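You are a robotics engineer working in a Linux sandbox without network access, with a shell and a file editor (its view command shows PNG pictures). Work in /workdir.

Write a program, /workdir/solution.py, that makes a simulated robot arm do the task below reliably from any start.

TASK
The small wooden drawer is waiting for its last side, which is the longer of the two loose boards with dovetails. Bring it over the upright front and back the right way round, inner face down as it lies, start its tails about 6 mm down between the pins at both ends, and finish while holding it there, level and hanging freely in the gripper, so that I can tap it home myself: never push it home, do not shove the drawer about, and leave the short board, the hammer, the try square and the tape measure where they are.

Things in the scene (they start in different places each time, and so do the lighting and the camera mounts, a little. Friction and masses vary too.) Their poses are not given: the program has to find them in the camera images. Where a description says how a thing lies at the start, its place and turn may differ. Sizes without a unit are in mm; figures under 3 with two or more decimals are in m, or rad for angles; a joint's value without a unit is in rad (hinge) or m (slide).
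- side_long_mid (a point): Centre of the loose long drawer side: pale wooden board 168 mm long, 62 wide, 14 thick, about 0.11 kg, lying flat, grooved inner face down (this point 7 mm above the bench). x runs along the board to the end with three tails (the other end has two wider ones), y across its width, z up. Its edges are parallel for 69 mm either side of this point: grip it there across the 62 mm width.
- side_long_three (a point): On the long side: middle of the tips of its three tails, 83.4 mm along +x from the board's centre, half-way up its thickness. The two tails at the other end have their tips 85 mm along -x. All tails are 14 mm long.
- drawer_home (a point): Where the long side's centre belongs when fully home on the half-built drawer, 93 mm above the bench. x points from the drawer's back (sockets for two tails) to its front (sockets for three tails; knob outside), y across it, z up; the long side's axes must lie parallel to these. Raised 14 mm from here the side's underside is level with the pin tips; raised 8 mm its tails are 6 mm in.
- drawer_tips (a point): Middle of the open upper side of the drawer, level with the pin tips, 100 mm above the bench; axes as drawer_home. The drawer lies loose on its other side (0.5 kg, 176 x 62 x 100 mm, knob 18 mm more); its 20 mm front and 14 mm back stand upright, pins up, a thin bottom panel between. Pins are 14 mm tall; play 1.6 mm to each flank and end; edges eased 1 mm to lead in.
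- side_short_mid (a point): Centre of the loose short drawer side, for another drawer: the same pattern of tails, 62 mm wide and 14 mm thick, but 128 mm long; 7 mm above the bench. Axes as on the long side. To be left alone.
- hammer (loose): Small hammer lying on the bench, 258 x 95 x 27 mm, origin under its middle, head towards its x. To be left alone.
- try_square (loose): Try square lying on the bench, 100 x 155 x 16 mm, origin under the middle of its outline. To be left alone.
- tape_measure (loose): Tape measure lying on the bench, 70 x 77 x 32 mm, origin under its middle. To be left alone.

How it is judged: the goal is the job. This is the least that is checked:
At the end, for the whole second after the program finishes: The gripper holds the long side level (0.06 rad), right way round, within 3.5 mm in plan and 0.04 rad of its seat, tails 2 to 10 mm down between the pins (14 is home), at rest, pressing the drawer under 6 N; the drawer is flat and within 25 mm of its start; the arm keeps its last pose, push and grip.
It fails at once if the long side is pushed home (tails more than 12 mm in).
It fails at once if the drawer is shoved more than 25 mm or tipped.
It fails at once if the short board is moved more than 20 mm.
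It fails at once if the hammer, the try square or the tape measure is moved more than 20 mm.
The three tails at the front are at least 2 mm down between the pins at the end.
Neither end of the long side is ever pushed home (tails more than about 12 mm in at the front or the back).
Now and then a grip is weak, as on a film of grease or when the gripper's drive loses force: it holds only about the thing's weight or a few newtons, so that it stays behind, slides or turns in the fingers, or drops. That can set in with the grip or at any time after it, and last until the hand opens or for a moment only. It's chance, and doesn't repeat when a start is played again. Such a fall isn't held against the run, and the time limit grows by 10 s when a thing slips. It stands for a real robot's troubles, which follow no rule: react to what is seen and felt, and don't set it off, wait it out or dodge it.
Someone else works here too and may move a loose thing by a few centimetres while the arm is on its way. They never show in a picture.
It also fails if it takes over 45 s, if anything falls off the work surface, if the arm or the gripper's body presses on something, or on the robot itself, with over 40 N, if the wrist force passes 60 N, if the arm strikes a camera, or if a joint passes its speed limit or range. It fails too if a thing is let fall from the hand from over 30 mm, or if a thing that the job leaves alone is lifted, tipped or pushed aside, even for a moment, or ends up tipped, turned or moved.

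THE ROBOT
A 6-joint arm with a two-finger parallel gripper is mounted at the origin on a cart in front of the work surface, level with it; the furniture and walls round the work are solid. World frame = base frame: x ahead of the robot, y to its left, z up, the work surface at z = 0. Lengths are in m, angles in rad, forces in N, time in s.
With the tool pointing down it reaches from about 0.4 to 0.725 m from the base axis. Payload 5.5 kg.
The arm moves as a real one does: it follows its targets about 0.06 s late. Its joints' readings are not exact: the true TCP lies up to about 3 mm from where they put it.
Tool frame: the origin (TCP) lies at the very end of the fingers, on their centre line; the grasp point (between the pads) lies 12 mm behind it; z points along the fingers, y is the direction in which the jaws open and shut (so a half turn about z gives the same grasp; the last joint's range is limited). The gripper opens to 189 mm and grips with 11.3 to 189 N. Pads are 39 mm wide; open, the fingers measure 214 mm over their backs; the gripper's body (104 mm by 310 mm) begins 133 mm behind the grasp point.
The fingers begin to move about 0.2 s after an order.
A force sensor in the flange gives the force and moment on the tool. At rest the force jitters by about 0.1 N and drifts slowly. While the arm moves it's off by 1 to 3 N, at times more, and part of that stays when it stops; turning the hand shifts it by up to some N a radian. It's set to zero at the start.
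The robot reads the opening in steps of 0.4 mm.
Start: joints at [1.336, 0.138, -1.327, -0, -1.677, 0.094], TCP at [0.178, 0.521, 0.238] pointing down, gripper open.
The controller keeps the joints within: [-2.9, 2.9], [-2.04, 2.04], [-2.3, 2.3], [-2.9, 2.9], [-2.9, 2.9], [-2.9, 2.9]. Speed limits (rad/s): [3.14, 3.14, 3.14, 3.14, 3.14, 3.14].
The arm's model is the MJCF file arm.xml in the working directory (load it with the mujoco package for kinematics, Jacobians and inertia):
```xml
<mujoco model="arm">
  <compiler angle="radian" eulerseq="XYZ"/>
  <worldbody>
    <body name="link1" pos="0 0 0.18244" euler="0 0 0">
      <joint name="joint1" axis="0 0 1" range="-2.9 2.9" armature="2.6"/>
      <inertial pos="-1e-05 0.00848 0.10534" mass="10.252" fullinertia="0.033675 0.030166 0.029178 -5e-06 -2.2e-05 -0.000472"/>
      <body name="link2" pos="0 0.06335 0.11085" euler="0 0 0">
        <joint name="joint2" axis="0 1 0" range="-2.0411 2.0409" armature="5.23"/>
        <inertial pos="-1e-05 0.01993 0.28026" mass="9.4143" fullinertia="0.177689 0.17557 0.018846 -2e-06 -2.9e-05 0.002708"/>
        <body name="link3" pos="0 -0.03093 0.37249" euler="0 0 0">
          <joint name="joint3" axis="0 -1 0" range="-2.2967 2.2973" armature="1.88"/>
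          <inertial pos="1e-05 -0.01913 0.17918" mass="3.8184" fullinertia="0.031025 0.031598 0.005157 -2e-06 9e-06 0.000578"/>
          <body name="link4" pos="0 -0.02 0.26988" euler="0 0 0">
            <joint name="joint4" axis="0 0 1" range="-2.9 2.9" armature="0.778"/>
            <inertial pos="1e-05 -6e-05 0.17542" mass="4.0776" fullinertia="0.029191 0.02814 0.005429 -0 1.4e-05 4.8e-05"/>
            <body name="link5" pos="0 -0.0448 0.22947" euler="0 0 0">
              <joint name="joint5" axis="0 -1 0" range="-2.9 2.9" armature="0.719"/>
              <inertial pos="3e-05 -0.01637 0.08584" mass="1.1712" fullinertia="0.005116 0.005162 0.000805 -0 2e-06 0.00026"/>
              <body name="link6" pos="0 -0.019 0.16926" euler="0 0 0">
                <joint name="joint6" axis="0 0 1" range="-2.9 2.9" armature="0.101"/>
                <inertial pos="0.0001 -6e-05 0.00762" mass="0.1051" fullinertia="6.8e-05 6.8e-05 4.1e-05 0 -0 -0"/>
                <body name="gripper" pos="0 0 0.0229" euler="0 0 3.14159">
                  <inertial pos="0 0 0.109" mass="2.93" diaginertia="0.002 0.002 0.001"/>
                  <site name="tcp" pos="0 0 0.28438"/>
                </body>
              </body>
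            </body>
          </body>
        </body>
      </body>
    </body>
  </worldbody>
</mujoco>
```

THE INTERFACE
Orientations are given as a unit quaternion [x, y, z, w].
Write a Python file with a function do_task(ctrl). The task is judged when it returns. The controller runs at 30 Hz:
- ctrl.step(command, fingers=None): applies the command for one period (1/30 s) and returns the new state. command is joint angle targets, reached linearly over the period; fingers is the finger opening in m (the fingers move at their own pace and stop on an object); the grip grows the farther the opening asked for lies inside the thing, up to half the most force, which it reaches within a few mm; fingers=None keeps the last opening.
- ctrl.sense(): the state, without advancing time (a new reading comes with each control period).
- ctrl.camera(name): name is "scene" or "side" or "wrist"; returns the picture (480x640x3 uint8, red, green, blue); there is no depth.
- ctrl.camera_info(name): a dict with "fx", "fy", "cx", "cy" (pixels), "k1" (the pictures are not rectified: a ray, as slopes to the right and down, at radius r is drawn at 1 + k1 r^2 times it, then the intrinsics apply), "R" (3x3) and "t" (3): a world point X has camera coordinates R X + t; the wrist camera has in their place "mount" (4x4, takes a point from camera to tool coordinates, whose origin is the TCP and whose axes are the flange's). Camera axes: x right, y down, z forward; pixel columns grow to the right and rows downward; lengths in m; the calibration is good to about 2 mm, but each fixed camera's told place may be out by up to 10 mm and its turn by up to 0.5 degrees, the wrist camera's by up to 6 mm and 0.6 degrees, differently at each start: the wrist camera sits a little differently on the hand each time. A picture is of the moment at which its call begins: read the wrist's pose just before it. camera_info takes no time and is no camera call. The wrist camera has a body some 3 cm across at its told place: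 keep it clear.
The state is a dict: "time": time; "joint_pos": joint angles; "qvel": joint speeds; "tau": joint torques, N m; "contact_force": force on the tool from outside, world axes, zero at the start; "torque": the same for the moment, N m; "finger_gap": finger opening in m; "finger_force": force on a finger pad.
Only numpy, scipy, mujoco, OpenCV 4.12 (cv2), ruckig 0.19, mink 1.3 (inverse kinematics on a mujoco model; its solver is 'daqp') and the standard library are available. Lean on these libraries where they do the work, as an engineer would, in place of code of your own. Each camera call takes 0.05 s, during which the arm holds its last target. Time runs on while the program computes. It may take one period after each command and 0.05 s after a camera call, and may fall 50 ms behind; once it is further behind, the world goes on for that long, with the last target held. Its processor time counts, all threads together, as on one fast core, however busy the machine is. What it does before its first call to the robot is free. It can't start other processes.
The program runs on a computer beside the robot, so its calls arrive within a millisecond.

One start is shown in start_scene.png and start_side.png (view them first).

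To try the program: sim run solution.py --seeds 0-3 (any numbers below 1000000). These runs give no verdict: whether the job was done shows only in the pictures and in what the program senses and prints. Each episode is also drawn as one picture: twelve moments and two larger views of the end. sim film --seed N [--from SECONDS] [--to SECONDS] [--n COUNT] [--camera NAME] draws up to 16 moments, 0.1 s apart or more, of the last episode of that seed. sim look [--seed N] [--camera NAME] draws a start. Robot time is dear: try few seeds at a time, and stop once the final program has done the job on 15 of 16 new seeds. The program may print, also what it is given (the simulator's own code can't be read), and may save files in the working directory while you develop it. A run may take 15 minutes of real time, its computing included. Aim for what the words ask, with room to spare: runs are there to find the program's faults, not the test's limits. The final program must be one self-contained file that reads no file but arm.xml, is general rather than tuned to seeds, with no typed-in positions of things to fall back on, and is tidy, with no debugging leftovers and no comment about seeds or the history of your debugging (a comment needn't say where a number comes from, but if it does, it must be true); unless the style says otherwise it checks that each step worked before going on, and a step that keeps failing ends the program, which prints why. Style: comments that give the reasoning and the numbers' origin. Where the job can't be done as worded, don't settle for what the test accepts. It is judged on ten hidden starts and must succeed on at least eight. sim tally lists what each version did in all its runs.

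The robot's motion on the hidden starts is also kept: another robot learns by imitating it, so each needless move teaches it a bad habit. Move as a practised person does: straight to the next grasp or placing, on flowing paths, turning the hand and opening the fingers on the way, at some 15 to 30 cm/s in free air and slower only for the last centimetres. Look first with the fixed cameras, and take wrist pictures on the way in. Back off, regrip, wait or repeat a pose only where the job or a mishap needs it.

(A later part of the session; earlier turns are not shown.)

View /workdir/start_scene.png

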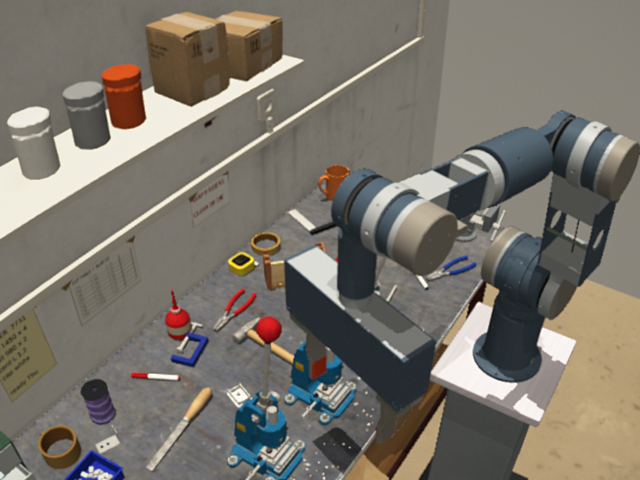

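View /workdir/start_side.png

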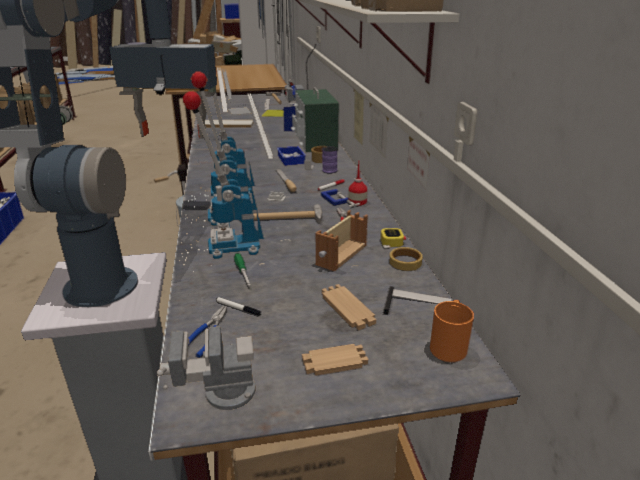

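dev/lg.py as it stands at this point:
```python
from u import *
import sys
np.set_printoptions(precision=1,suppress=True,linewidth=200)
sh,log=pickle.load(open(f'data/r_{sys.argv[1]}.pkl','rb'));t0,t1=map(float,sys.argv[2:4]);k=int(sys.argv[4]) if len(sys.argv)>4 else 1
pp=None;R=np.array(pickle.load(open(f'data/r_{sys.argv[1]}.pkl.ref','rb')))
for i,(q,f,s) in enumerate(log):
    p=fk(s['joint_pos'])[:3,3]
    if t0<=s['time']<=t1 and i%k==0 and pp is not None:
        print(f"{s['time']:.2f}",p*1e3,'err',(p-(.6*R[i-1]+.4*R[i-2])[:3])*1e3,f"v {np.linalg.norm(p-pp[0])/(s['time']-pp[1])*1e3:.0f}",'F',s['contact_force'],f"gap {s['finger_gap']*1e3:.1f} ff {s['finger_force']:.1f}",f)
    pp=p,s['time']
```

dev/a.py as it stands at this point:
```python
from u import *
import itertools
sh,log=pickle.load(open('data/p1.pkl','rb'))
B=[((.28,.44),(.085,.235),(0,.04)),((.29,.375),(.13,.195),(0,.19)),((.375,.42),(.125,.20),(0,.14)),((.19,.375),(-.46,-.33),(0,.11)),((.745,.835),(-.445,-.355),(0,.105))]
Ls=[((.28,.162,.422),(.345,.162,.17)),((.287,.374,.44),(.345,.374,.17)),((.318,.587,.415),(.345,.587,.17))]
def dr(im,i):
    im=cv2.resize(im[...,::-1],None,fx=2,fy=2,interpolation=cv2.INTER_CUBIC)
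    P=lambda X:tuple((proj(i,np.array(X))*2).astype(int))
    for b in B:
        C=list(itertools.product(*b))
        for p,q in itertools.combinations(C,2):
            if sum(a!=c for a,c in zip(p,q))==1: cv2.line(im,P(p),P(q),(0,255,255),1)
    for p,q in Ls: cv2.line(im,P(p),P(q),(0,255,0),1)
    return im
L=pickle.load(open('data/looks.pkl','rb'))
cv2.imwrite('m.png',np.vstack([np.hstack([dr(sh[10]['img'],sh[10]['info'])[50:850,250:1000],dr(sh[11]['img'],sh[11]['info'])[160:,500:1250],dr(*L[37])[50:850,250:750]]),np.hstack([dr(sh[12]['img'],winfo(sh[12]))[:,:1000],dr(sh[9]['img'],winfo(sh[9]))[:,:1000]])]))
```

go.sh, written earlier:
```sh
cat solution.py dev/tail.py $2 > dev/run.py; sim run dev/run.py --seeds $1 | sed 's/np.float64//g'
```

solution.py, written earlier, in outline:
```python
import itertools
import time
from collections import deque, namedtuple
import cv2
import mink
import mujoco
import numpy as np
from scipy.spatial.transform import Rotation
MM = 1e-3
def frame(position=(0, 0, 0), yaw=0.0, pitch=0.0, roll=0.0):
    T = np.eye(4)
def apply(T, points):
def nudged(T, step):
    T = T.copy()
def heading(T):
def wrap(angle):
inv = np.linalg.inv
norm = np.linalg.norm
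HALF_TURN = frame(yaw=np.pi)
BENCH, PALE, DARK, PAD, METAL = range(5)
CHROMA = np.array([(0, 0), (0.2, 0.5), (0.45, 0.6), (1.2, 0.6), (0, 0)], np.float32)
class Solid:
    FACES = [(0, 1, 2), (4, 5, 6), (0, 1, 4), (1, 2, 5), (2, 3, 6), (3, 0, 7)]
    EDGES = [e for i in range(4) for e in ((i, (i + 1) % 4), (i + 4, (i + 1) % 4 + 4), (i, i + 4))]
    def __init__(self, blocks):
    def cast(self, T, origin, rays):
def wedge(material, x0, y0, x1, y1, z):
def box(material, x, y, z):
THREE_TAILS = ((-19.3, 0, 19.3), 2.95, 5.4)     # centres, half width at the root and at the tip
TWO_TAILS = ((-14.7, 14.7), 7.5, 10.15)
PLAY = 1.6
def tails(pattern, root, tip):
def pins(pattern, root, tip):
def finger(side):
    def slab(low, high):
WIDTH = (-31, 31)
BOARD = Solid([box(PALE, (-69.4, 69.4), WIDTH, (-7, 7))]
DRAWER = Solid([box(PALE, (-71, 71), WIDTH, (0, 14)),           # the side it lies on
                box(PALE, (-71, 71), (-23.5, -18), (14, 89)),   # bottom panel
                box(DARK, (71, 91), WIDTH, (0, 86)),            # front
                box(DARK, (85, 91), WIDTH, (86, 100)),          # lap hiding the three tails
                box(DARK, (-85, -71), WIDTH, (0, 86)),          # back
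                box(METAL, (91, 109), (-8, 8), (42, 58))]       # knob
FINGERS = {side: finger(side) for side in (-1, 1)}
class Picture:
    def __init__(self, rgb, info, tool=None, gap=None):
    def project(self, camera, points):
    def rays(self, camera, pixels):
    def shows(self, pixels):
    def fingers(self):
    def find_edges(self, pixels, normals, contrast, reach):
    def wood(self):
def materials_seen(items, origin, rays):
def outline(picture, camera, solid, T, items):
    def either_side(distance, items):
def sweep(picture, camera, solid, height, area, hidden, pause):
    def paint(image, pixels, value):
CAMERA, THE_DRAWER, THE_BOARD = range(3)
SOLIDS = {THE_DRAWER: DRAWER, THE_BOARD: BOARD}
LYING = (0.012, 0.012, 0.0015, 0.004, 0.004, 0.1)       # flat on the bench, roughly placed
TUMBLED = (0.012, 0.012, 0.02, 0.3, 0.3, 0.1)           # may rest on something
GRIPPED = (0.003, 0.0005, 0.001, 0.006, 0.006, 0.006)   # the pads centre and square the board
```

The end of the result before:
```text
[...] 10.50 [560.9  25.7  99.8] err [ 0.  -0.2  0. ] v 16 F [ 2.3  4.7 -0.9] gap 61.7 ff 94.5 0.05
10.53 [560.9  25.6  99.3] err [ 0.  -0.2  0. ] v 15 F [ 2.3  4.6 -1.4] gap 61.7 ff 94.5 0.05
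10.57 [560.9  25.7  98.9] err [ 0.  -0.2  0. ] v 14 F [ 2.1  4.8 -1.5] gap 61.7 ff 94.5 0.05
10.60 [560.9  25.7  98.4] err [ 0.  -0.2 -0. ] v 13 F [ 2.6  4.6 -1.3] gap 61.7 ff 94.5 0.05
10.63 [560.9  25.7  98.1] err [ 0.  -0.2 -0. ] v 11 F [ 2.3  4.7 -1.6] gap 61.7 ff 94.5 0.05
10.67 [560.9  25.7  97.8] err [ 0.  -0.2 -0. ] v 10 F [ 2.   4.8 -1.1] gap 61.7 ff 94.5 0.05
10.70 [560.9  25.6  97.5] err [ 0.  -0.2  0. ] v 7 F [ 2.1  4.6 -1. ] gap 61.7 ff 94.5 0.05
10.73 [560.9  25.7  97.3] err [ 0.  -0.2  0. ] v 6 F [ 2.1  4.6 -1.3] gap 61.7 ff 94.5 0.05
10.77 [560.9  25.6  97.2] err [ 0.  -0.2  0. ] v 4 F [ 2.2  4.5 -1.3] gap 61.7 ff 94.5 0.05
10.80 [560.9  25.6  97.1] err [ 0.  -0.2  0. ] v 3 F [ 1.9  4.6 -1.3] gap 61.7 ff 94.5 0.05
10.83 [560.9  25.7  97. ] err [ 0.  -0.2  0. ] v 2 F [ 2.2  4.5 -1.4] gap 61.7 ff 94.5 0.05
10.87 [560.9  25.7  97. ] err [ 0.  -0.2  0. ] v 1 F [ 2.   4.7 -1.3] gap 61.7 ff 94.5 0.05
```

```bash
cd /workdir; for s in 128 116 106 137; do sh go.sh $s > o$s.txt & done; wait; cat o128.txt o116.txt o106.txt o137.txt
```

```text
seed 128: ran (11.58 s)
  peaks (forces smoothed over 0.04 s; joint_speed as a share of its limit): {'wrist_N': 8.57, 'joint_speed': 0.38}
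  printed:
     3.63 (1,)->[1] m=[0.95] tcp[454.3 -26.5 310.3] D[ 656.   -47.8   -1.3 2265.    -1.9   -1.2] Fz 1.1 ff 0
     4.58 (2,)->[2] m=[0.92] tcp[ 519.5 -234.7  181.3] B[ 560.  -336.8    6.6 2449.5    2.8    2.4] Fz -0.9 ff 0
     5.30 (2,)->[2] m=[0.95] tcp[ 563.  -344.4   90.1] B[ 560.4 -337.9    7.8 2448.5   -2.4    0.6] Fz -0.2 ff 0
     6.42 (2,)->[2] m=[0.91] tcp[ 564.3 -341.3    7.8] G[  -4.9   -0.1    0.2 3141.  -200.4   -1.2] Fz 0.4 ff 95
     6.97 (2,)->[2] m=[0.91] tcp[ 562.7 -340.6   46.7] G[  -4.9   -0.1    0.3 3141.1 -199.9   -2.3] Fz -2.2 ff 95
     8.08 (2, 1)->[2, 1] m=[0.83] tcp[ 626.4 -152.9  126.7] D[ 657.4  -49.    -1.2 2264.8   -0.8   -2.4] G[  -5.    -0.1    0.3 3141.4 -199.1   -3.2] mis[-55.1  95.3  26.8 -54.8  85.4  27. ] Fz 0.0 ff 95
     8.40 (2, 1)->[2, 1] m=[0.68] tcp[648.7 -85.9 127.8] D[ 656.9  -49.6   -0.5 2265.7   -0.9   -3.9] G[   -5.     -0.1     0.3 -3141.6  -198.7    -3.8] mis[-17.4  30.7  26.9 -17.4  27.8  27.3] Fz 1.4 ff 95
     8.95 (2, 1)->[2, 1] m=[0.94] tcp[661.3 -53.  121.1] D[ 656.8  -49.6   -0.6 2265.7   -1.    -3.7] G[   -5.     -0.1     0.3 -3141.4  -197.8    -4.2] mis[-0.4 -1.5 20.2 -0.4 -1.7 20.6] Fz 0.6 ff 95
    10.23 (2, 1)->[2, 1] m=[0.91] tcp[659.9 -53.9 100.7] D[ 656.7  -49.7   -0.6 2265.7   -1.    -3.6] G[   -5.     -0.1     0.3 -3141.1  -197.     -4.5] mis[-0.2  0.  -0.  -0.2  0.   0.2] Fz -0.5 ff 95
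    Holding the side with its tails 6.0 mm in at the front and 5.8 mm at the back.
    data/r_63999.pkl end 10.2 stalls [] pics 11
seed 128 drawn, picture: /workdir/pics/film_10_128.png
1 run
seed 116: ran (18.03 s)
  peaks (forces smoothed over 0.04 s; joint_speed as a share of its limit): {'wrist_N': 9.65, 'joint_speed': 0.38}
  printed:
     2.73 (1,)->[] m=[0.92] tcp[368.1 182.5 433.6] D[  612.6   139.9    -0.4 -1575.2    -0.1     1.1] Fz 0.1 ff 0
     4.65 (2,)->[2] m=[0.77] tcp[ 460.2 -254.9  185. ] B[ 568.  -309.9    7.6  201.9   -0.9   -0.1] Fz 0.1 ff 0
     5.37 (2,)->[2] m=[0.95] tcp[ 561.4 -310.6   91.4] B[ 567.7 -308.4    7.7  200.7   -0.9    1. ] Fz 1.9 ff 0
     6.48 (2,)->[2] m=[0.94] tcp[ 560.4 -309.9    9.5] G[ -6.7  -0.    1.6  -0.4 301.2  -1.5] Fz 0.9 ff 94
    7.0 s: the grip has gone weak
     8.80 (1,)->[] m=[0.94] tcp[ 561.  -310.1    9.2] D[  612.6   139.9    -0.4 -1575.2    -0.1     1.1] Fz 0.5 ff 0
     8.80 (2,)->[2] m=[0.94] tcp[ 561.  -310.1    9.2] B[ 567.7 -308.3    7.9  201.    -1.3    1.7] Fz -0.2 ff 0
     9.50 (2,)->[2] m=[0.89] tcp[ 561.  -309.2   54.1] B[ 567.6 -308.1    8.4  201.2   -1.6    2.2] Fz 1.7 ff 0
    10.62 (2,)->[2] m=[0.94] tcp[ 560.2 -309.8   10.2] G[ -7.7  -0.    2.2  -0.6 301.1  -1.1] Fz 0.7 ff 94
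    11.47 (2,)->[2] m=[0.94] tcp[ 553.8 -292.5   59.3] G[ -7.7  -0.    2.2  -0.9 300.9  -1.8] Fz 1.6 ff 94
    13.12 (2, 1)->[2] m=[0.7] tcp[539.1  68.5 117.3] D[  612.6   139.9    -0.4 -1575.2    -0.1     1.1] G[ -7.7  -0.    2.   -0.9 298.9  -2.2] mis[ 74.5 -44.1  14.5  83.5 -96.9  15.1] Fz -0.4 ff 94
    13.60 (2, 1)->[2, 1] m=[0.91] tcp[605.8 142.7 128.2] D[  611.5   137.5    -2.  -1567.5     6.2     2.1] G[ -7.7   0.    2.1  -0.8 300.9  -2.1] mis[ 1.7 -4.  27.6  1.7 -6.6 26.6] Fz -0.9 ff 94
    14.15 (2, 1)->[2, 1] m=[0.93] tcp[611.1 144.7 120.1] D[  610.6   136.8    -1.7 -1562.6     5.4     1.9] G[ -7.6   0.    2.3  -0.5 301.2  -1.8] mis[-1.   0.3 18.5 -1.   1.2 18.5] Fz -1.3 ff 94
    14.15 (2, 1)->[2, 1] m=[0.94] tcp[610.9 144.4 118.3] D[  610.5   136.7    -1.7 -1563.      4.7     1.8] G[ -7.6   0.    2.3  -0.5 301.   -1.8] mis[-0.7  0.2 16.5 -0.7  1.  16.7] Fz -3.1 ff 94
    the tails did not start freely: lifting them out for another look
    14.55 (2,)->[2] m=[0.94] tcp[610.6 144.4 117.5] G[ -7.6   0.    2.3  -0.5 301.2  -1.8] Fz -0.6 ff 95
    14.55 (2, 1)->[2, 1] m=[0.94] tcp[610.4 144.4 118.2] D[  610.7   136.7    -1.7 -1565.4     4.1     1.7] G[ -7.6   0.    2.3  -0.4 301.1  -1.8] mis[-0.6 -0.3 16.4 -0.6  0.1 16.7] Fz -0.4 ff 94
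    14.85 (2, 1)->[2, 1] m=[0.95] tcp[611.1 144.2 123.9] D[  610.7   136.7    -1.7 -1565.5     3.7     1.7] G[ -7.6   0.    2.3  -0.3 300.9  -1.6] mis[-0.4  0.5 22.2 -0.4  0.7 22.5] Fz -0.7 ff 94
    15.40 (2, 1)->[2, 1] m=[0.94] tcp[611.  143.8 121.6] D[  610.6   136.6    -1.8 -1564.8     3.7     1.7] G[ -7.6   0.    2.3  -0.3 301.   -1.5] mis[-0.1  0.6 20.1 -0.1  0.7 20.1] Fz -0.9 ff 94
    16.68 (2, 1)->[2, 1] m=[0.88] tcp[610.4 143.6 101.5] D[  611.    136.7    -1.7 -1567.8     3.8     1.7] G[ -7.7   0.    2.2  -0.6 301.1  -1.5] mis[ 0.4 -0.2 -0.   0.4 -0.7 -0.1] Fz -1.0 ff 95
    Holding the side with its tails 6.0 mm in at the front and 6.1 mm at the back.
    data/r_88342.pkl end 16.7 stalls [((8.8), (0.13)), ((14.2), (0.13)), ((14.6), (0.13))] pics 20
seed 116 drawn, picture: /workdir/pics/film_7_116.png
1 run
seed 106: ran (11.35 s)
  peaks (forces smoothed over 0.04 s; joint_speed as a share of its limit): {'wrist_N': 8.82, 'joint_speed': 0.38}
  printed:
     3.23 (1,)->[1] m=[0.92] tcp[435.1  98.1 334.9] D[ 527.2   80.    -0.8 1853.3    1.     3.4] Fz -1.1 ff 0
     4.52 (2,)->[2] m=[0.97] tcp[ 542.2 -152.6  124.3] B[ 703.6 -141.6    6.5 2445.3   -0.1   -0.4] Fz 5.4 ff 0
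     5.07 (2,)->[2] m=[0.95] tcp[ 634.5 -172.8   64.2] B[ 703.6 -141.5    7.1 2444.9    0.6   -0.5] Fz 1.2 ff 0
     6.18 (2,)->[2] m=[0.93] tcp[ 705.6 -143.2    5.1] G[ -2.3   0.   -2.3  -0.2 102.5  -1.6] Fz 0.9 ff 97
     6.83 (2,)->[2] m=[0.93] tcp[ 699.7 -142.4   45.6] G[ -2.3   0.   -2.3  -0.4 103.5  -2.8] Fz -5.6 ff 94
     7.85 (2, 1)->[2, 1] m=[0.85] tcp[546.4 -26.3 131.9] D[ 529.    79.5   -0.2 1851.3    1.2    6.5] G[ -2.3   0.   -2.3  -1.  102.7  -2.9] mis[-105.5   27.6   33.1 -103.1    0.1   33.2] Fz -1.0 ff 94
     8.17 (2, 1)->[2, 1] m=[0.94] tcp[533.2  43.5 126.1] D[ 528.8   79.5   -0.1 1852.8    2.2    4.5] G[ -2.4   0.   -2.4  -1.5 103.   -3.6] mis[-33.9  10.9  27.7 -33.6   2.   27.3] Fz -1.8 ff 94
     8.72 (2, 1)->[2, 1] m=[0.87] tcp[530.7  77.7 118.2] D[ 528.9   78.7   -0.6 1853.6    5.4    4.8] G[ -2.4  -0.   -2.5  -1.4 103.2  -4.2] mis[ 0.2 -1.  20.6  0.2 -0.8 20.1] Fz -1.9 ff 95
    10.00 (2, 1)->[2, 1] m=[0.87] tcp[529.8  77.1  97.9] D[ 529.1   78.6   -1.  1854.6    4.6    4.7] G[ -2.3  -0.   -2.5  -1.4 102.7  -4.8] mis[0.3 0.1 0.3 0.3 0.3 0.5] Fz -0.6 ff 95
    Holding the side with its tails 5.7 mm in at the front and 5.5 mm at the back.
    data/r_57194.pkl end 10.0 stalls [] pics 11
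seed 106 drawn, picture: /workdir/pics/film_9_106.png
1 run
seed 137: ran (18.03 s)
  peaks (forces smoothed over 0.04 s; joint_speed as a share of its limit): {'wrist_N': 17.0, 'joint_speed': 0.38}; upsets: ['side_long was moved 26 mm at 3.9 s']
  printed:
     2.87 (1,)->[1] m=[0.93] tcp[411.3 181.2 390.6] D[  455.1   145.4    -0.4 -1118.      0.5     0.7] Fz -0.7 ff 0
     4.22 (2,)->[2] m=[0.9] tcp[545.6 -65.1 158.9] B[ 639.3 -193.8    6.4 2273.3    0.8    1.1] Fz 2.2 ff 0
     4.67 (2,)->[2] m=[0.82] tcp[ 594.5 -141.9   87.6] B[ 639.6 -193.6    7.1 2273.8    0.5    2.4] Fz 0.1 ff 0
     5.78 (2,)->[2] m=[0.72] tcp[ 639.6 -193.6    3.1] G[ 0.  -0.  -4.4 -0.2  2.8 -0.6] Fz 1.3 ff 97
    5.8 s: the drawer can't be reached with this grip
     6.50 (2,)->[2] m=[0.72] tcp[ 639.3 -194.     2.4] B[ 639.7 -194.1    7.5 2274.7   -0.5    2.6] Fz 12.2 ff 6
     7.18 (2,)->[2] m=[0.92] tcp[ 639.3 -193.9   52. ] B[ 639.5 -194.     7.8 2274.6   -0.     2.5] Fz 3.5 ff 0
     8.30 (2,)->[2] m=[0.7] tcp[ 639.5 -194.4    3.8] G[-0.1 -0.  -3.9 -0.4  2.6 -0. ] Fz 1.4 ff 97
    8.3 s: the drawer can't be reached with this grip
     9.32 (2,)->[2] m=[0.71] tcp[ 639.6 -194.1    4. ] B[ 639.9 -194.5    7.6 2275.2   -0.9    2.7] Fz 0.2 ff 0
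    10.00 (2,)->[2] m=[0.93] tcp[ 639.7 -193.8   52.6] B[ 639.8 -194.3    7.9 2275.2   -0.5    2.7] Fz 3.4 ff 0
    11.12 (2,)->[2] m=[0.71] tcp[ 639.8 -194.7    3.9] G[-0.  -0.  -3.8 -0.3  2.4 -0.1] Fz 1.7 ff 97
    11.1 s: the drawer can't be reached with this grip
    11.77 (2,)->[2] m=[0.71] tcp[ 639.6 -194.3    3.8] B[ 639.9 -194.4    7.6 2275.7   -1.3    3. ] Fz 0.4 ff 0
    12.45 (2,)->[2] m=[0.93] tcp[ 640.  -194.    53.1] B[ 639.8 -194.3    7.9 2275.6   -0.4    2.8] Fz 1.7 ff 0
    13.57 (2,)->[2] m=[0.71] tcp[ 639.8 -194.5    4. ] G[ 0.  -0.  -3.8 -0.   2.3 -0. ] Fz 1.3 ff 97
    13.6 s: the drawer can't be reached with this grip
    14.25 (2,)->[2] m=[0.72] tcp[ 639.4 -193.9    3.7] B[ 640.  -194.2    7.6 2275.6   -1.2    3. ] Fz 0.3 ff 0
    14.93 (2,)->[2] m=[0.93] tcp[ 640.2 -194.1   53.2] B[ 639.9 -194.2    7.9 2275.6   -0.5    3.1] Fz 2.8 ff 0
    16.05 (2,)->[2] m=[0.7] tcp[ 639.8 -194.5    4. ] G[-0.1 -0.  -3.8 -0.2  2.  -0.2] Fz 1.0 ff 97
    16.1 s: the drawer can't be reached with this grip
    Giving up: five tries at the board have failed.
    data/r_97026.pkl end 16.7 stalls [] pics 18
seed 137 drawn, picture: /workdir/pics/film_8_137.png
1 run
```

```bash
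cd /workdir; cat > dev/show.py <<'E'
import sys;sys.path.insert(0,'/workdir')
from solution import *
import pickle,u
def draw(s,k=1.5):
    im=cv2.resize(s['img'][...,::-1],None,fx=k,fy=k,interpolation=cv2.INTER_CUBIC)
    cv2.putText(im,'%.2f'%s['s']['time'],(5,25),0,.8,(0,255,255),2)
    if 'poses' not in s: return im
    p=Picture(s['img'],s['info'],u.fk(s['s']['joint_pos']),s['s']['finger_gap']);b=Belief(s['poses'],held=s['held']);cam=b.world(0,p)
    th=[(SOLIDS[q],b.world(q,p)) for q in SOLIDS]
    for so,T in th:
        i,n,c=outline(p,cam,so,T,th+p.fingers())
        if len(i)==0: continue
        px=p.project(cam,apply(T,so.points[i]));m=p.find_edges(px,n,c,2)
        for a,e in zip(px,m): cv2.circle(im,tuple(np.round(((a+.5)*k-.5)*8).astype(int)),8,(0,255,0) if abs(e)<1 else (255,0,255),-1,cv2.LINE_AA,3)
    return im
if __name__=='__main__':
    O=[]
    for a in sys.argv[1:]:
        r,ts=a.split(':');sh,_=pickle.load(open(f'data/r_{r}.pkl','rb'))
        for t in ts.split(','): O.append(draw(min(sh,key=lambda s:abs(s['s']['time']-float(t)))))
    if len(O)%2:O.append(0*O[0])
    cv2.imwrite('m.png',np.vstack([np.hstack(O[k:k+2]) for k in range(0,len(O),2)]))
E
python dev/show.py 88342:2.73,13.12,16.68 97026:2.87,5.78 63999:8.4; python dev/lg.py 88342 6.4 8.9 2;  python dev/lg.py 88342 13.6 14.6
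```

View /workdir/m.png

```text
6.42 [ 560.4 -309.9    9.7] err [0.1 0.  0. ] v 6 F [-2.  -2.4 -0.2] gap 74.4 ff 0.0 0.05
6.48 [ 560.4 -309.9    9.5] err [0.1 0.  0.1] v 1 F [-2.4 -0.7  0.9] gap 61.3 ff 94.4 0.05
6.60 [ 560.4 -309.9    9.5] err [0.1 0.  0.1] v 0 F [-1.6 -2.6  0.7] gap 61.3 ff 94.5 0.05
6.67 [ 560.4 -309.9    9.5] err [0.1 0.  0.1] v 0 F [-1.9 -3.9  1.2] gap 61.3 ff 71.1 0.05
6.73 [ 560.5 -309.8    9.5] err [0.1 0.2 0. ] v 2 F [-1.9 -3.   1.3] gap 61.7 ff 17.3 0.05
6.80 [ 560.5 -309.8    9.5] err [ 0.1  0.2 -0.1] v 1 F [-1.9 -3.   1.3] gap 61.7 ff 15.5 0.05
6.87 [ 560.5 -309.8    9.5] err [ 0.1  0.2 -0.8] v 1 F [-0.3 -3.7  0.2] gap 61.7 ff 15.4 0.05
6.93 [ 559.1 -309.3   10.4] err [-1.3  0.7 -2.3] v 36 F [-3.  -2.6 -4. ] gap 61.7 ff 15.4 0.05
7.00 [ 558.7 -309.1   15.3] err [-1.7  0.8 -2.4] v 93 F [-3.  -2.2 -4.4] gap 61.7 ff 15.4 0.05
7.07 [ 559.8 -309.4   24.3] err [-0.4  0.3 -1.3] v 143 F [-0.6 -3.5 -2. ] gap 61.7 ff 15.4 0.05
7.13 [ 559.8 -309.3   34.2] err [-0.1 -0.3 -0.6] v 150 F [-2.4 -3.   0.5] gap 61.7 ff 15.4 0.05
7.20 [ 559.3 -309.    43. ] err [-0.1 -1.  -0. ] v 124 F [-2.1 -2.2  0.6] gap 61.7 ff 15.4 0.05
7.27 [ 559.1 -308.6   48.4] err [ 0.1 -1.5  0.7] v 64 F [-1.9 -3.1  2.6] gap 61.7 ff 15.4 0.05
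7.33 [ 559.2 -307.3   48.7] err [ 0.3 -0.6  1. ] v 25 F [-0.5 -2.7 -1. ] gap 61.7 ff 15.4 0.05
7.40 [ 560.1 -306.9   46.9] err [ 0.9 -0.1  3.1] v 48 F [-3.9 -2.7  2. ] gap 61.7 ff 15.4 0.05
7.47 [ 561.3 -307.3   40.4] err [1.5 0.3 2.4] v 110 F [-0.4 -5.   0.5] gap 61.7 ff 15.4 0.05
7.53 [ 560.4 -307.3   32.8] err [-0.   1.3  0.3] v 111 F [-2.5 -2.2 -3. ] gap 61.7 ff 15.4 0.05
7.60 [ 560.3 -308.6   27.6] err [-0.6  0.8 -0.6] v 70 F [-2.2 -3.6 -2.5] gap 61.7 ff 15.4 0.05
7.67 [ 561.  -309.4   24.7] err [-0.1  0.3 -0.3] v 39 F [-1.5 -3.2 -0.9] gap 61.7 ff 15.4 0.05
7.73 [ 561.4 -309.6   22.7] err [0.2 0.2 0. ] v 29 F [-1.7 -2.6 -0.4] gap 61.7 ff 15.4 0.05
7.80 [ 561.4 -309.6   20.8] err [0.2 0.2 0.1] v 30 F [-1.5 -1.9 -0.4] gap 61.7 ff 15.4 0.05
7.87 [ 561.2 -309.8   18.7] err [-0.  0.  0.] v 32 F [-1.8 -2.5 -0.3] gap 61.7 ff 15.4 0.05
7.93 [ 561.1 -310.    16.6] err [-0.1 -0.2 -0. ] v 31 F [-1.7 -3.4 -1.1] gap 61.7 ff 15.4 0.05
8.00 [ 561.1 -310.1   14.7] err [-0.1 -0.3 -0. ] v 29 F [-1.8 -3.1 -0.5] gap 61.7 ff 15.4 0.05
8.07 [ 561.1 -310.1   12.9] err [-0.1 -0.3  0. ] v 26 F [-1.6 -2.9 -1.1] gap 61.7 ff 15.4 0.05
8.13 [ 561.1 -310.1   11.4] err [-0.1 -0.3  0. ] v 21 F [-1.6 -2.8 -0.9] gap 61.7 ff 15.4 0.05
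8.20 [ 561.1 -310.1   10.3] err [-0.1 -0.3  0. ] v 15 F [-1.7 -3.5 -0.4] gap 61.7 ff 15.4 0.05
8.27 [ 561.2 -309.7    9.6] err [-0.   0.1 -0.1] v 12 F [-1.6 -2.8 -0.7] gap 61.7 ff 15.4 0.05
8.33 [ 561.2 -309.7    9.4] err [0.  0.1 0. ] v 1 F [-1.6 -2.5  1.7] gap 61.7 ff 15.4 0.05
8.40 [ 561.2 -309.7    9.3] err [0.  0.1 0.1] v 1 F [-2.3 -2.3  1.4] gap 61.7 ff 15.4 0.078
8.47 [ 561.2 -309.7    9.3] err [0.  0.1 0. ] v 0 F [-2.2 -2.5  1.7] gap 61.7 ff 15.4 0.078
8.53 [ 561.2 -309.7    9.3] err [0.  0.1 0. ] v 0 F [-2.1 -2.5  1.6] gap 61.7 ff 15.4 0.078
8.60 [ 561.2 -309.7    9.2] err [ 0.   0.1 -0. ] v 1 F [-1.8 -3.6  1.3] gap 65.3 ff 0.0 0.078
8.67 [ 561.2 -309.6    9.1] err [-0.   0.2 -0.2] v 2 F [-1.6 -3.   0.1] gap 74.8 ff 0.0 0.078
8.73 [ 561.2 -309.6    9.1] err [-0.   0.2 -0.2] v 0 F [-1.9 -3.  -0.1] gap 77.3 ff 0.0 0.078
8.80 [ 561.  -310.1    9.2] err [-0.2 -0.3 -0.1] v 7 F [-1.9 -3.5  0.5] gap 77.7 ff 0.0 0.078
13.60 [605.8 142.7 128.2] err [-2.5 -0.2  0.2] v 124 F [-5.1  0.9 -0.9] gap 61.0 ff 94.5 0.05
13.68 [609.6 146.2 128.9] err [-0.4  1.4  0.6] v 63 F [-7.9 -1.8 -0.8] gap 61.0 ff 94.5 0.05
13.72 [610.5 146.8 128.9] err [-0.6  0.7  0.4] v 34 F [-6.2  0.3 -0.6] gap 61.0 ff 94.5 0.05
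13.75 [611.3 147.2 128.8] err [-0.6  0.3  0.2] v 24 F [-7.4  0.  -0.8] gap 61.0 ff 94.5 0.05
13.78 [611.9 147.1 128.6] err [-0.3 -0.1  0. ] v 20 F [-6.7 -0.4 -0.5] gap 61.0 ff 94.5 0.05
13.82 [612.3 147.  128.4] err [-0.  -0.3 -0.1] v 14 F [-6.1 -0.4 -0.5] gap 61.0 ff 94.5 0.05
13.85 [612.4 147.  128.2] err [ 0.1 -0.2 -0. ] v 6 F [-7.2  0.  -1. ] gap 61.0 ff 94.5 0.05
13.88 [612.5 146.7 128.1] err [ 0.3 -0.2  0.1] v 11 F [-6.9 -3.4 -1.1] gap 61.0 ff 94.5 0.05
13.92 [612.7 146.8 128. ] err [0.6 0.1 0.5] v 5 F [-7.8  2.6 -0.6] gap 61.0 ff 94.5 0.05
13.95 [613.  146.3 127.8] err [ 1.  -0.   0.9] v 19 F [-6.7 -0.8 -0.2] gap 61.0 ff 94.5 0.05
13.98 [613.2 146.  127.4] err [ 1.4 -0.   1.3] v 16 F [-6.3 -0.7  1.1] gap 61.0 ff 94.5 0.05
14.02 [613.1 145.8 126.6] err [1.4 0.2 1.3] v 27 F [-6.2 -0.5  0.8] gap 61.0 ff 94.5 0.05
14.05 [612.6 145.7 125.1] err [1.  0.4 1. ] v 47 F [-6.9 -0.3 -0.5] gap 61.0 ff 94.5 0.05
14.08 [611.9 145.4 123.5] err [0.5 0.4 0.5] v 54 F [-6.9 -0.4 -0.7] gap 61.0 ff 94.5 0.05
14.12 [611.4 145.  121.7] err [0.  0.2 0.1] v 55 F [-7.  -1.1 -1.6] gap 61.0 ff 94.5 0.05
14.15 [611.1 144.7 120.1] err [-0.2  0.1 -0.2] v 50 F [-7.5 -0.8 -1.3] gap 61.0 ff 94.5 0.05
14.28 [610.5 144.3 117.3] err [-0.8 -0.3 -1.7] v 22 F [-7.6 -1.1 -1.1] gap 61.0 ff 94.5 0.05
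14.32 [610.5 144.3 117.3] err [-0.7 -0.2 -0.4] v 3 F [-7.7 -0.5  0.6] gap 61.0 ff 94.5 0.05
14.35 [611.  144.3 117.2] err [-0.2 -0.1  0.7] v 14 F [-5.7  1.  -2.3] gap 61.0 ff 94.5 0.05
14.38 [611.1 144.3 117.1] err [-0.2 -0.1  0.1] v 2 F [-9.2 -0.7 -2.4] gap 61.0 ff 94.5 0.05
14.42 [611.1 144.4 117.2] err [-0.1 -0.1 -0.6] v 3 F [-6.8  0.2  1.6] gap 61.0 ff 94.5 0.05
14.45 [611.1 144.4 117.2] err [-0.1 -0.1 -0.7] v 1 F [-7.2 -1.2 -1.5] gap 61.0 ff 94.5 0.05
14.48 [611.1 144.4 117.2] err [-0.1 -0.1 -0.8] v 1 F [-6.9 -1.4 -1.8] gap 61.0 ff 94.5 0.05
14.52 [610.9 144.4 117.2] err [-0.3 -0.1 -1. ] v 6 F [-7.  -0.5 -1.6] gap 61.0 ff 94.5 0.05
14.55 [610.6 144.4 117.5] err [-0.6 -0.1 -1.1] v 12 F [-7.  -0.9 -0.6] gap 61.0 ff 94.5 0.05
```

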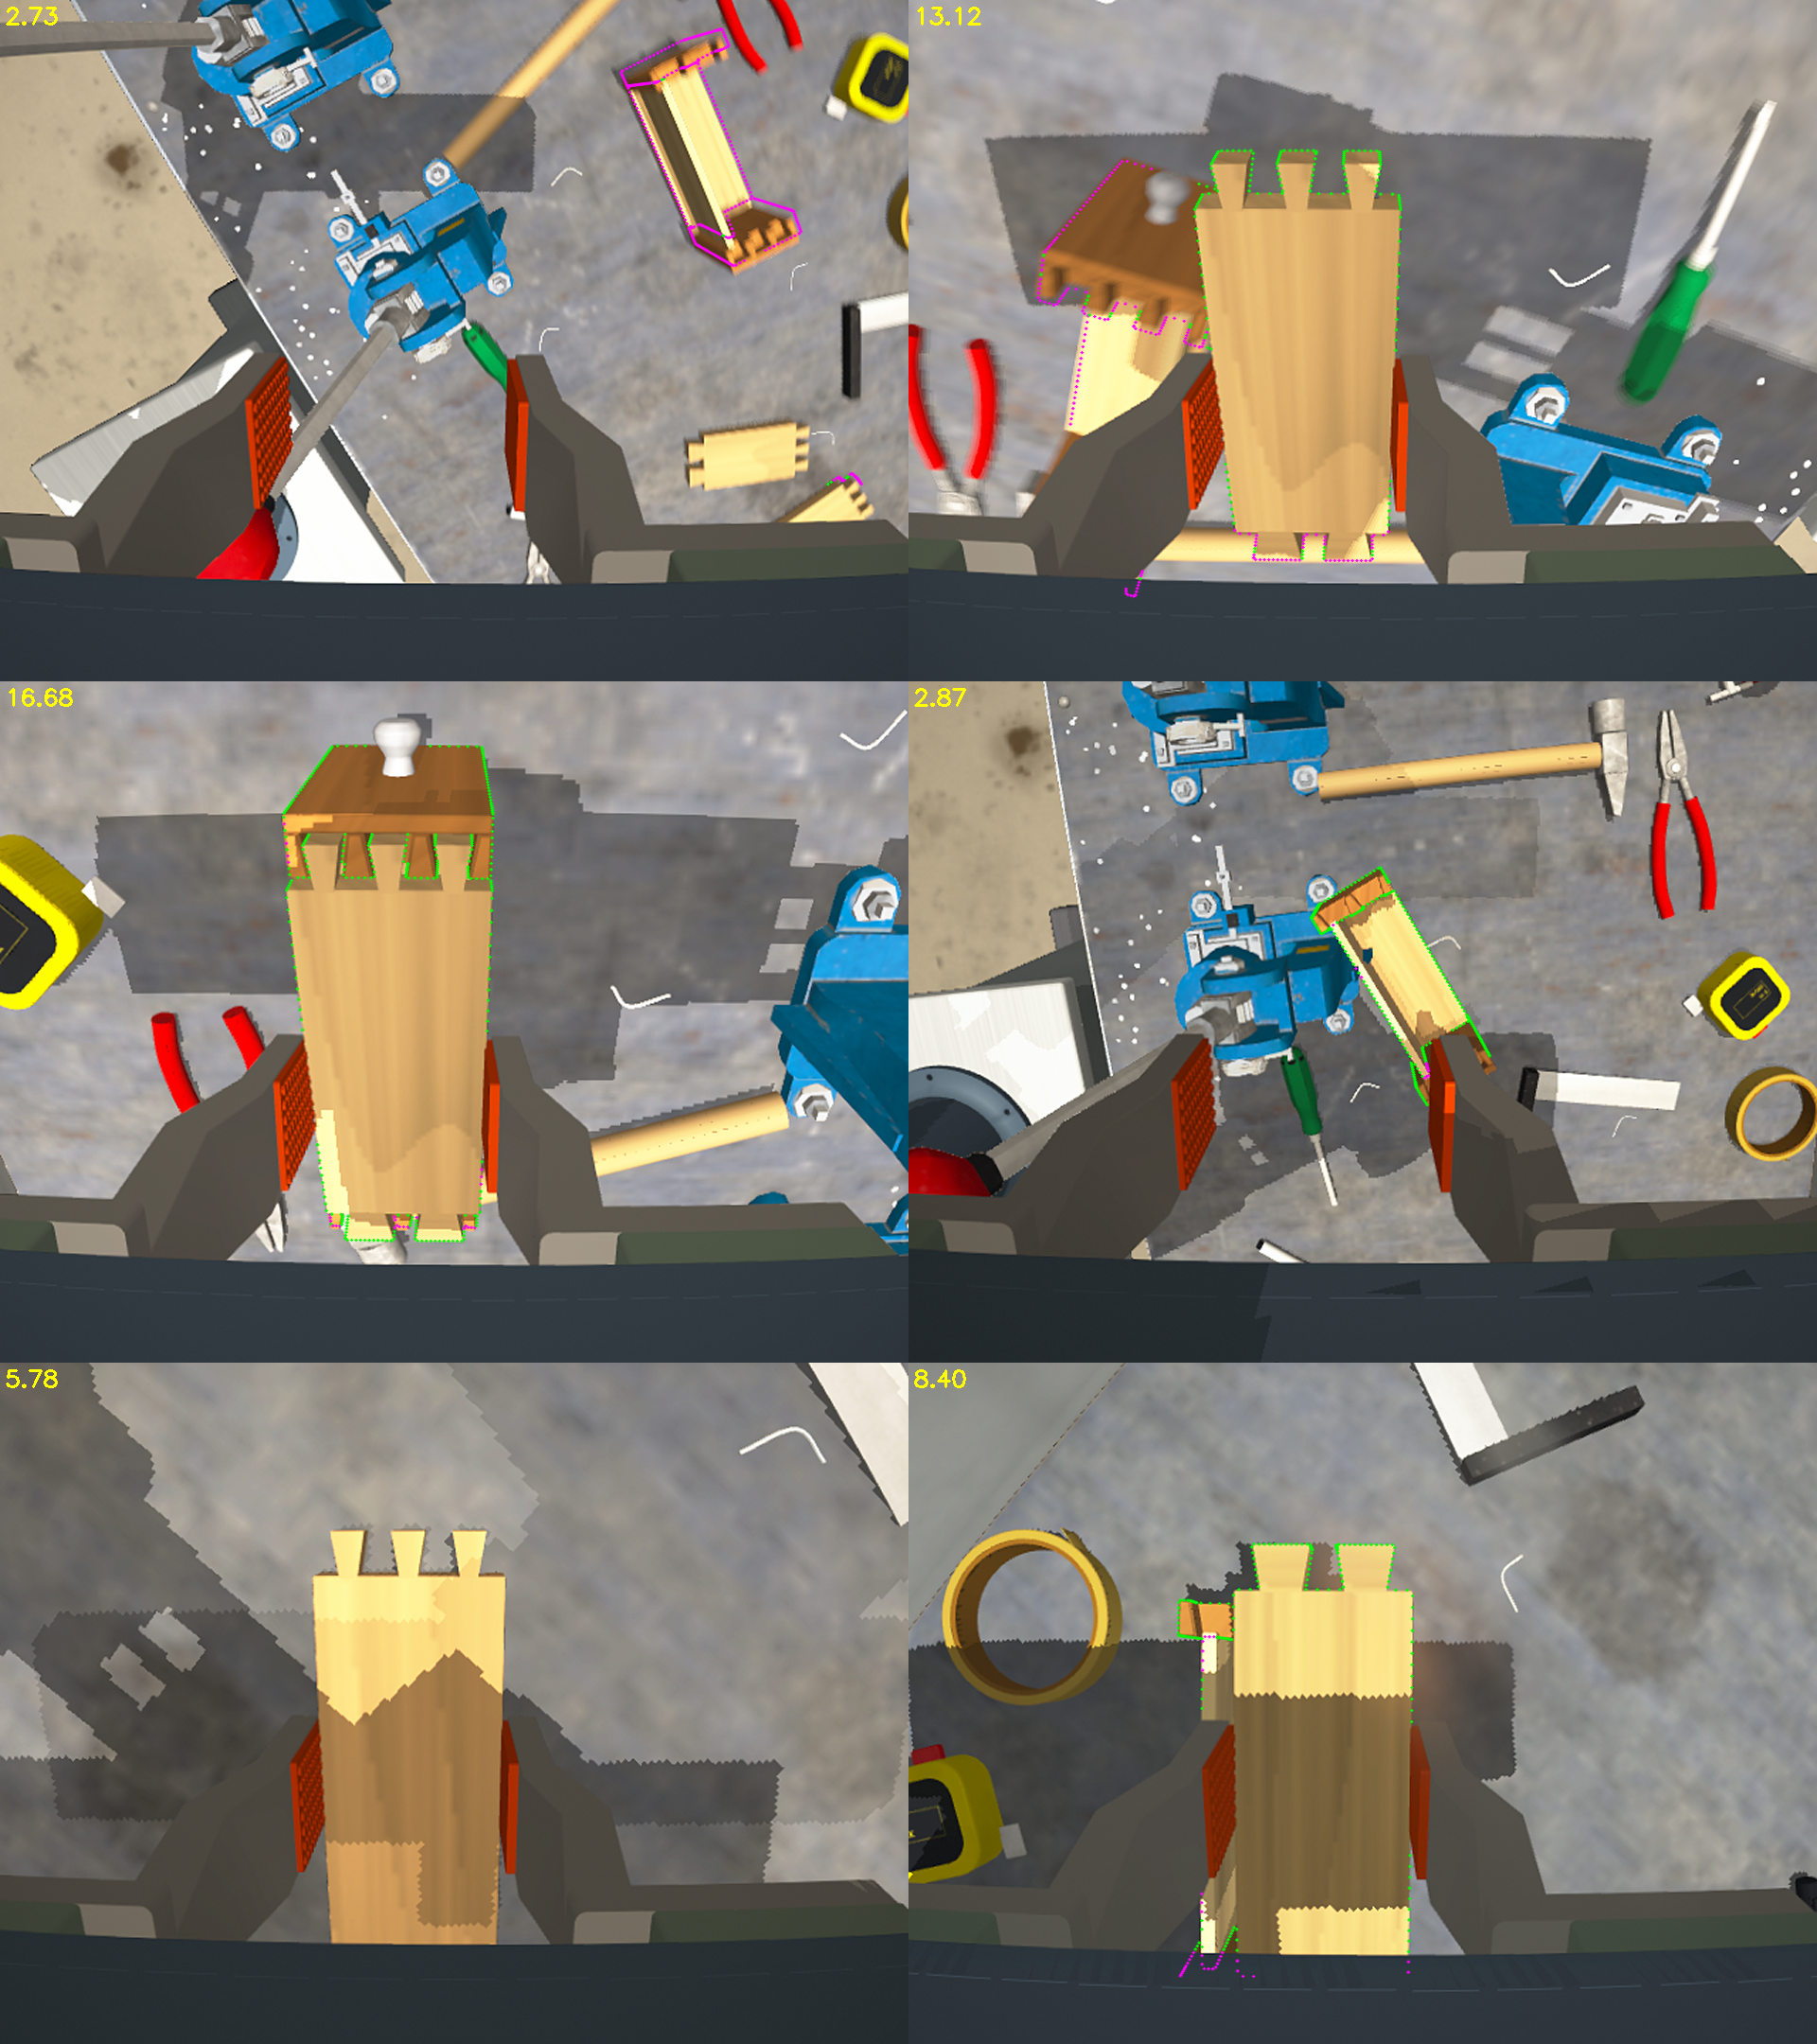

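```bash
cd /workdir; cat > dev/a.py <<'E'
from show import *
np.set_printoptions(precision=1,suppress=True,linewidth=200);nop=lambda:None
sh,_=pickle.load(open('data/r_88342.pkl','rb'));O=[]
for s in (sh[2],[x for x in sh if abs(x['s']['time']-13.12)<.02][0]):
    p=Picture(s['img'],s['info'],u.fk(s['s']['joint_pos']),s['s']['finger_gap']);b=Belief(s['poses'],held=s['held']);b.reset(1,b.poses[1],LYING)
    f=b.fitted(p,[1],WIDE,nop);print(f.match,f.poses[1][:3,3]*1e3,heading(f.poses[1])*1e3,s['s']['qvel']);O.append(draw(dict(s,poses=f.poses),4))
cv2.imwrite('m.png',np.hstack([O[0][50:850,1600:2400],O[1][350:1150,300:1100]]))
# body edge vs mount
info=sh[2]['info'];M0=info['mount']
for l in list(open('looksw.txt'))[:14]:
    im=cv2.imread(l.split()[-1])[...,::-1].copy();p=Picture(im,info,np.eye(4),.1884)
    b=Belief({0:M0});b.reset(0,M0,[.0035]*3+[.006]*3);b=b.fitted(p,[],WIDE,nop);M=b.poses[0]
    col=im[:,180].astype(int);v=max(np.flatnonzero(col[:,0]>col[:,2]+10))+.5;r=p.rays(M,np.array([180,v]));print(v,(M[:3,3]+r*(-.145-M[2,3])/r[2])*1e3,end='; ')
sh,log=pickle.load(open('data/p1.pkl','rb'));O=[]
for k in(24,25,11,1):
    s=sh[k];T=u.fk(s['s']['joint_pos']);im=cv2.resize(s['img'][...,::-1],None,fx=3,fy=3,interpolation=cv2.INTER_CUBIC)
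    C=list(itertools.product((-.052,.052),(-.155,.155),(-.145,-.275)));P=lambda X:tuple((u.proj(s['info'],apply(T,np.array(X)))*3).astype(int))
    for p,q in itertools.combinations(C,2):
        if sum(a!=c for a,c in zip(p,q))==1: cv2.line(im,P(p),P(q),(0,255,255),1)
    x,y=P((0,0,-.18));O.append(im[max(0,y-300):max(0,y-300)+600,x-350:x+350])
cv2.imwrite('m2.png',np.vstack([np.hstack(O[:2]),np.hstack(O[2:])]))
E
python dev/a.py
```

View /workdir/m.png

View /workdir/m2.png

```text
{1: np.float64(0.5413493020414335)} [610.2 135.6  -0.8] -1575.7278239736952 [-0.5 -0.3 -0.6 -0.1  0.2 -0.1]
{1: np.float64(0.5420583602643881)} [614.8 138.5  -1.4] -1603.5277990936866 [0.3 0.1 0.2 0.1 0.2 1.1]
450.5 [  21.2  -15.2 -145. ]; 450.5 [  21.7  -16.1 -145. ]; 407.5 [  24.   -16.2 -145. ]; 442.5 [  22.1  -18.3 -145. ]; 450.5 [  21.1  -14.5 -145. ]; 432.5 [  22.5  -20.2 -145. ]; 438.5 [  21.9  -15.2 -145. ]; 429.5 [  21.9  -17.2 -145. ]; 440.5 [  21.6  -15.9 -145. ]; 428.5 [  22.2  -20.3 -145. ]; 458.5 [  20.2  -15.3 -145. ]; 445.5 [  20.8  -16.9 -145. ]; 434.5 [  22.2  -18.4 -145. ]; 410.5 [  23.7  -16.  -145. ];
```

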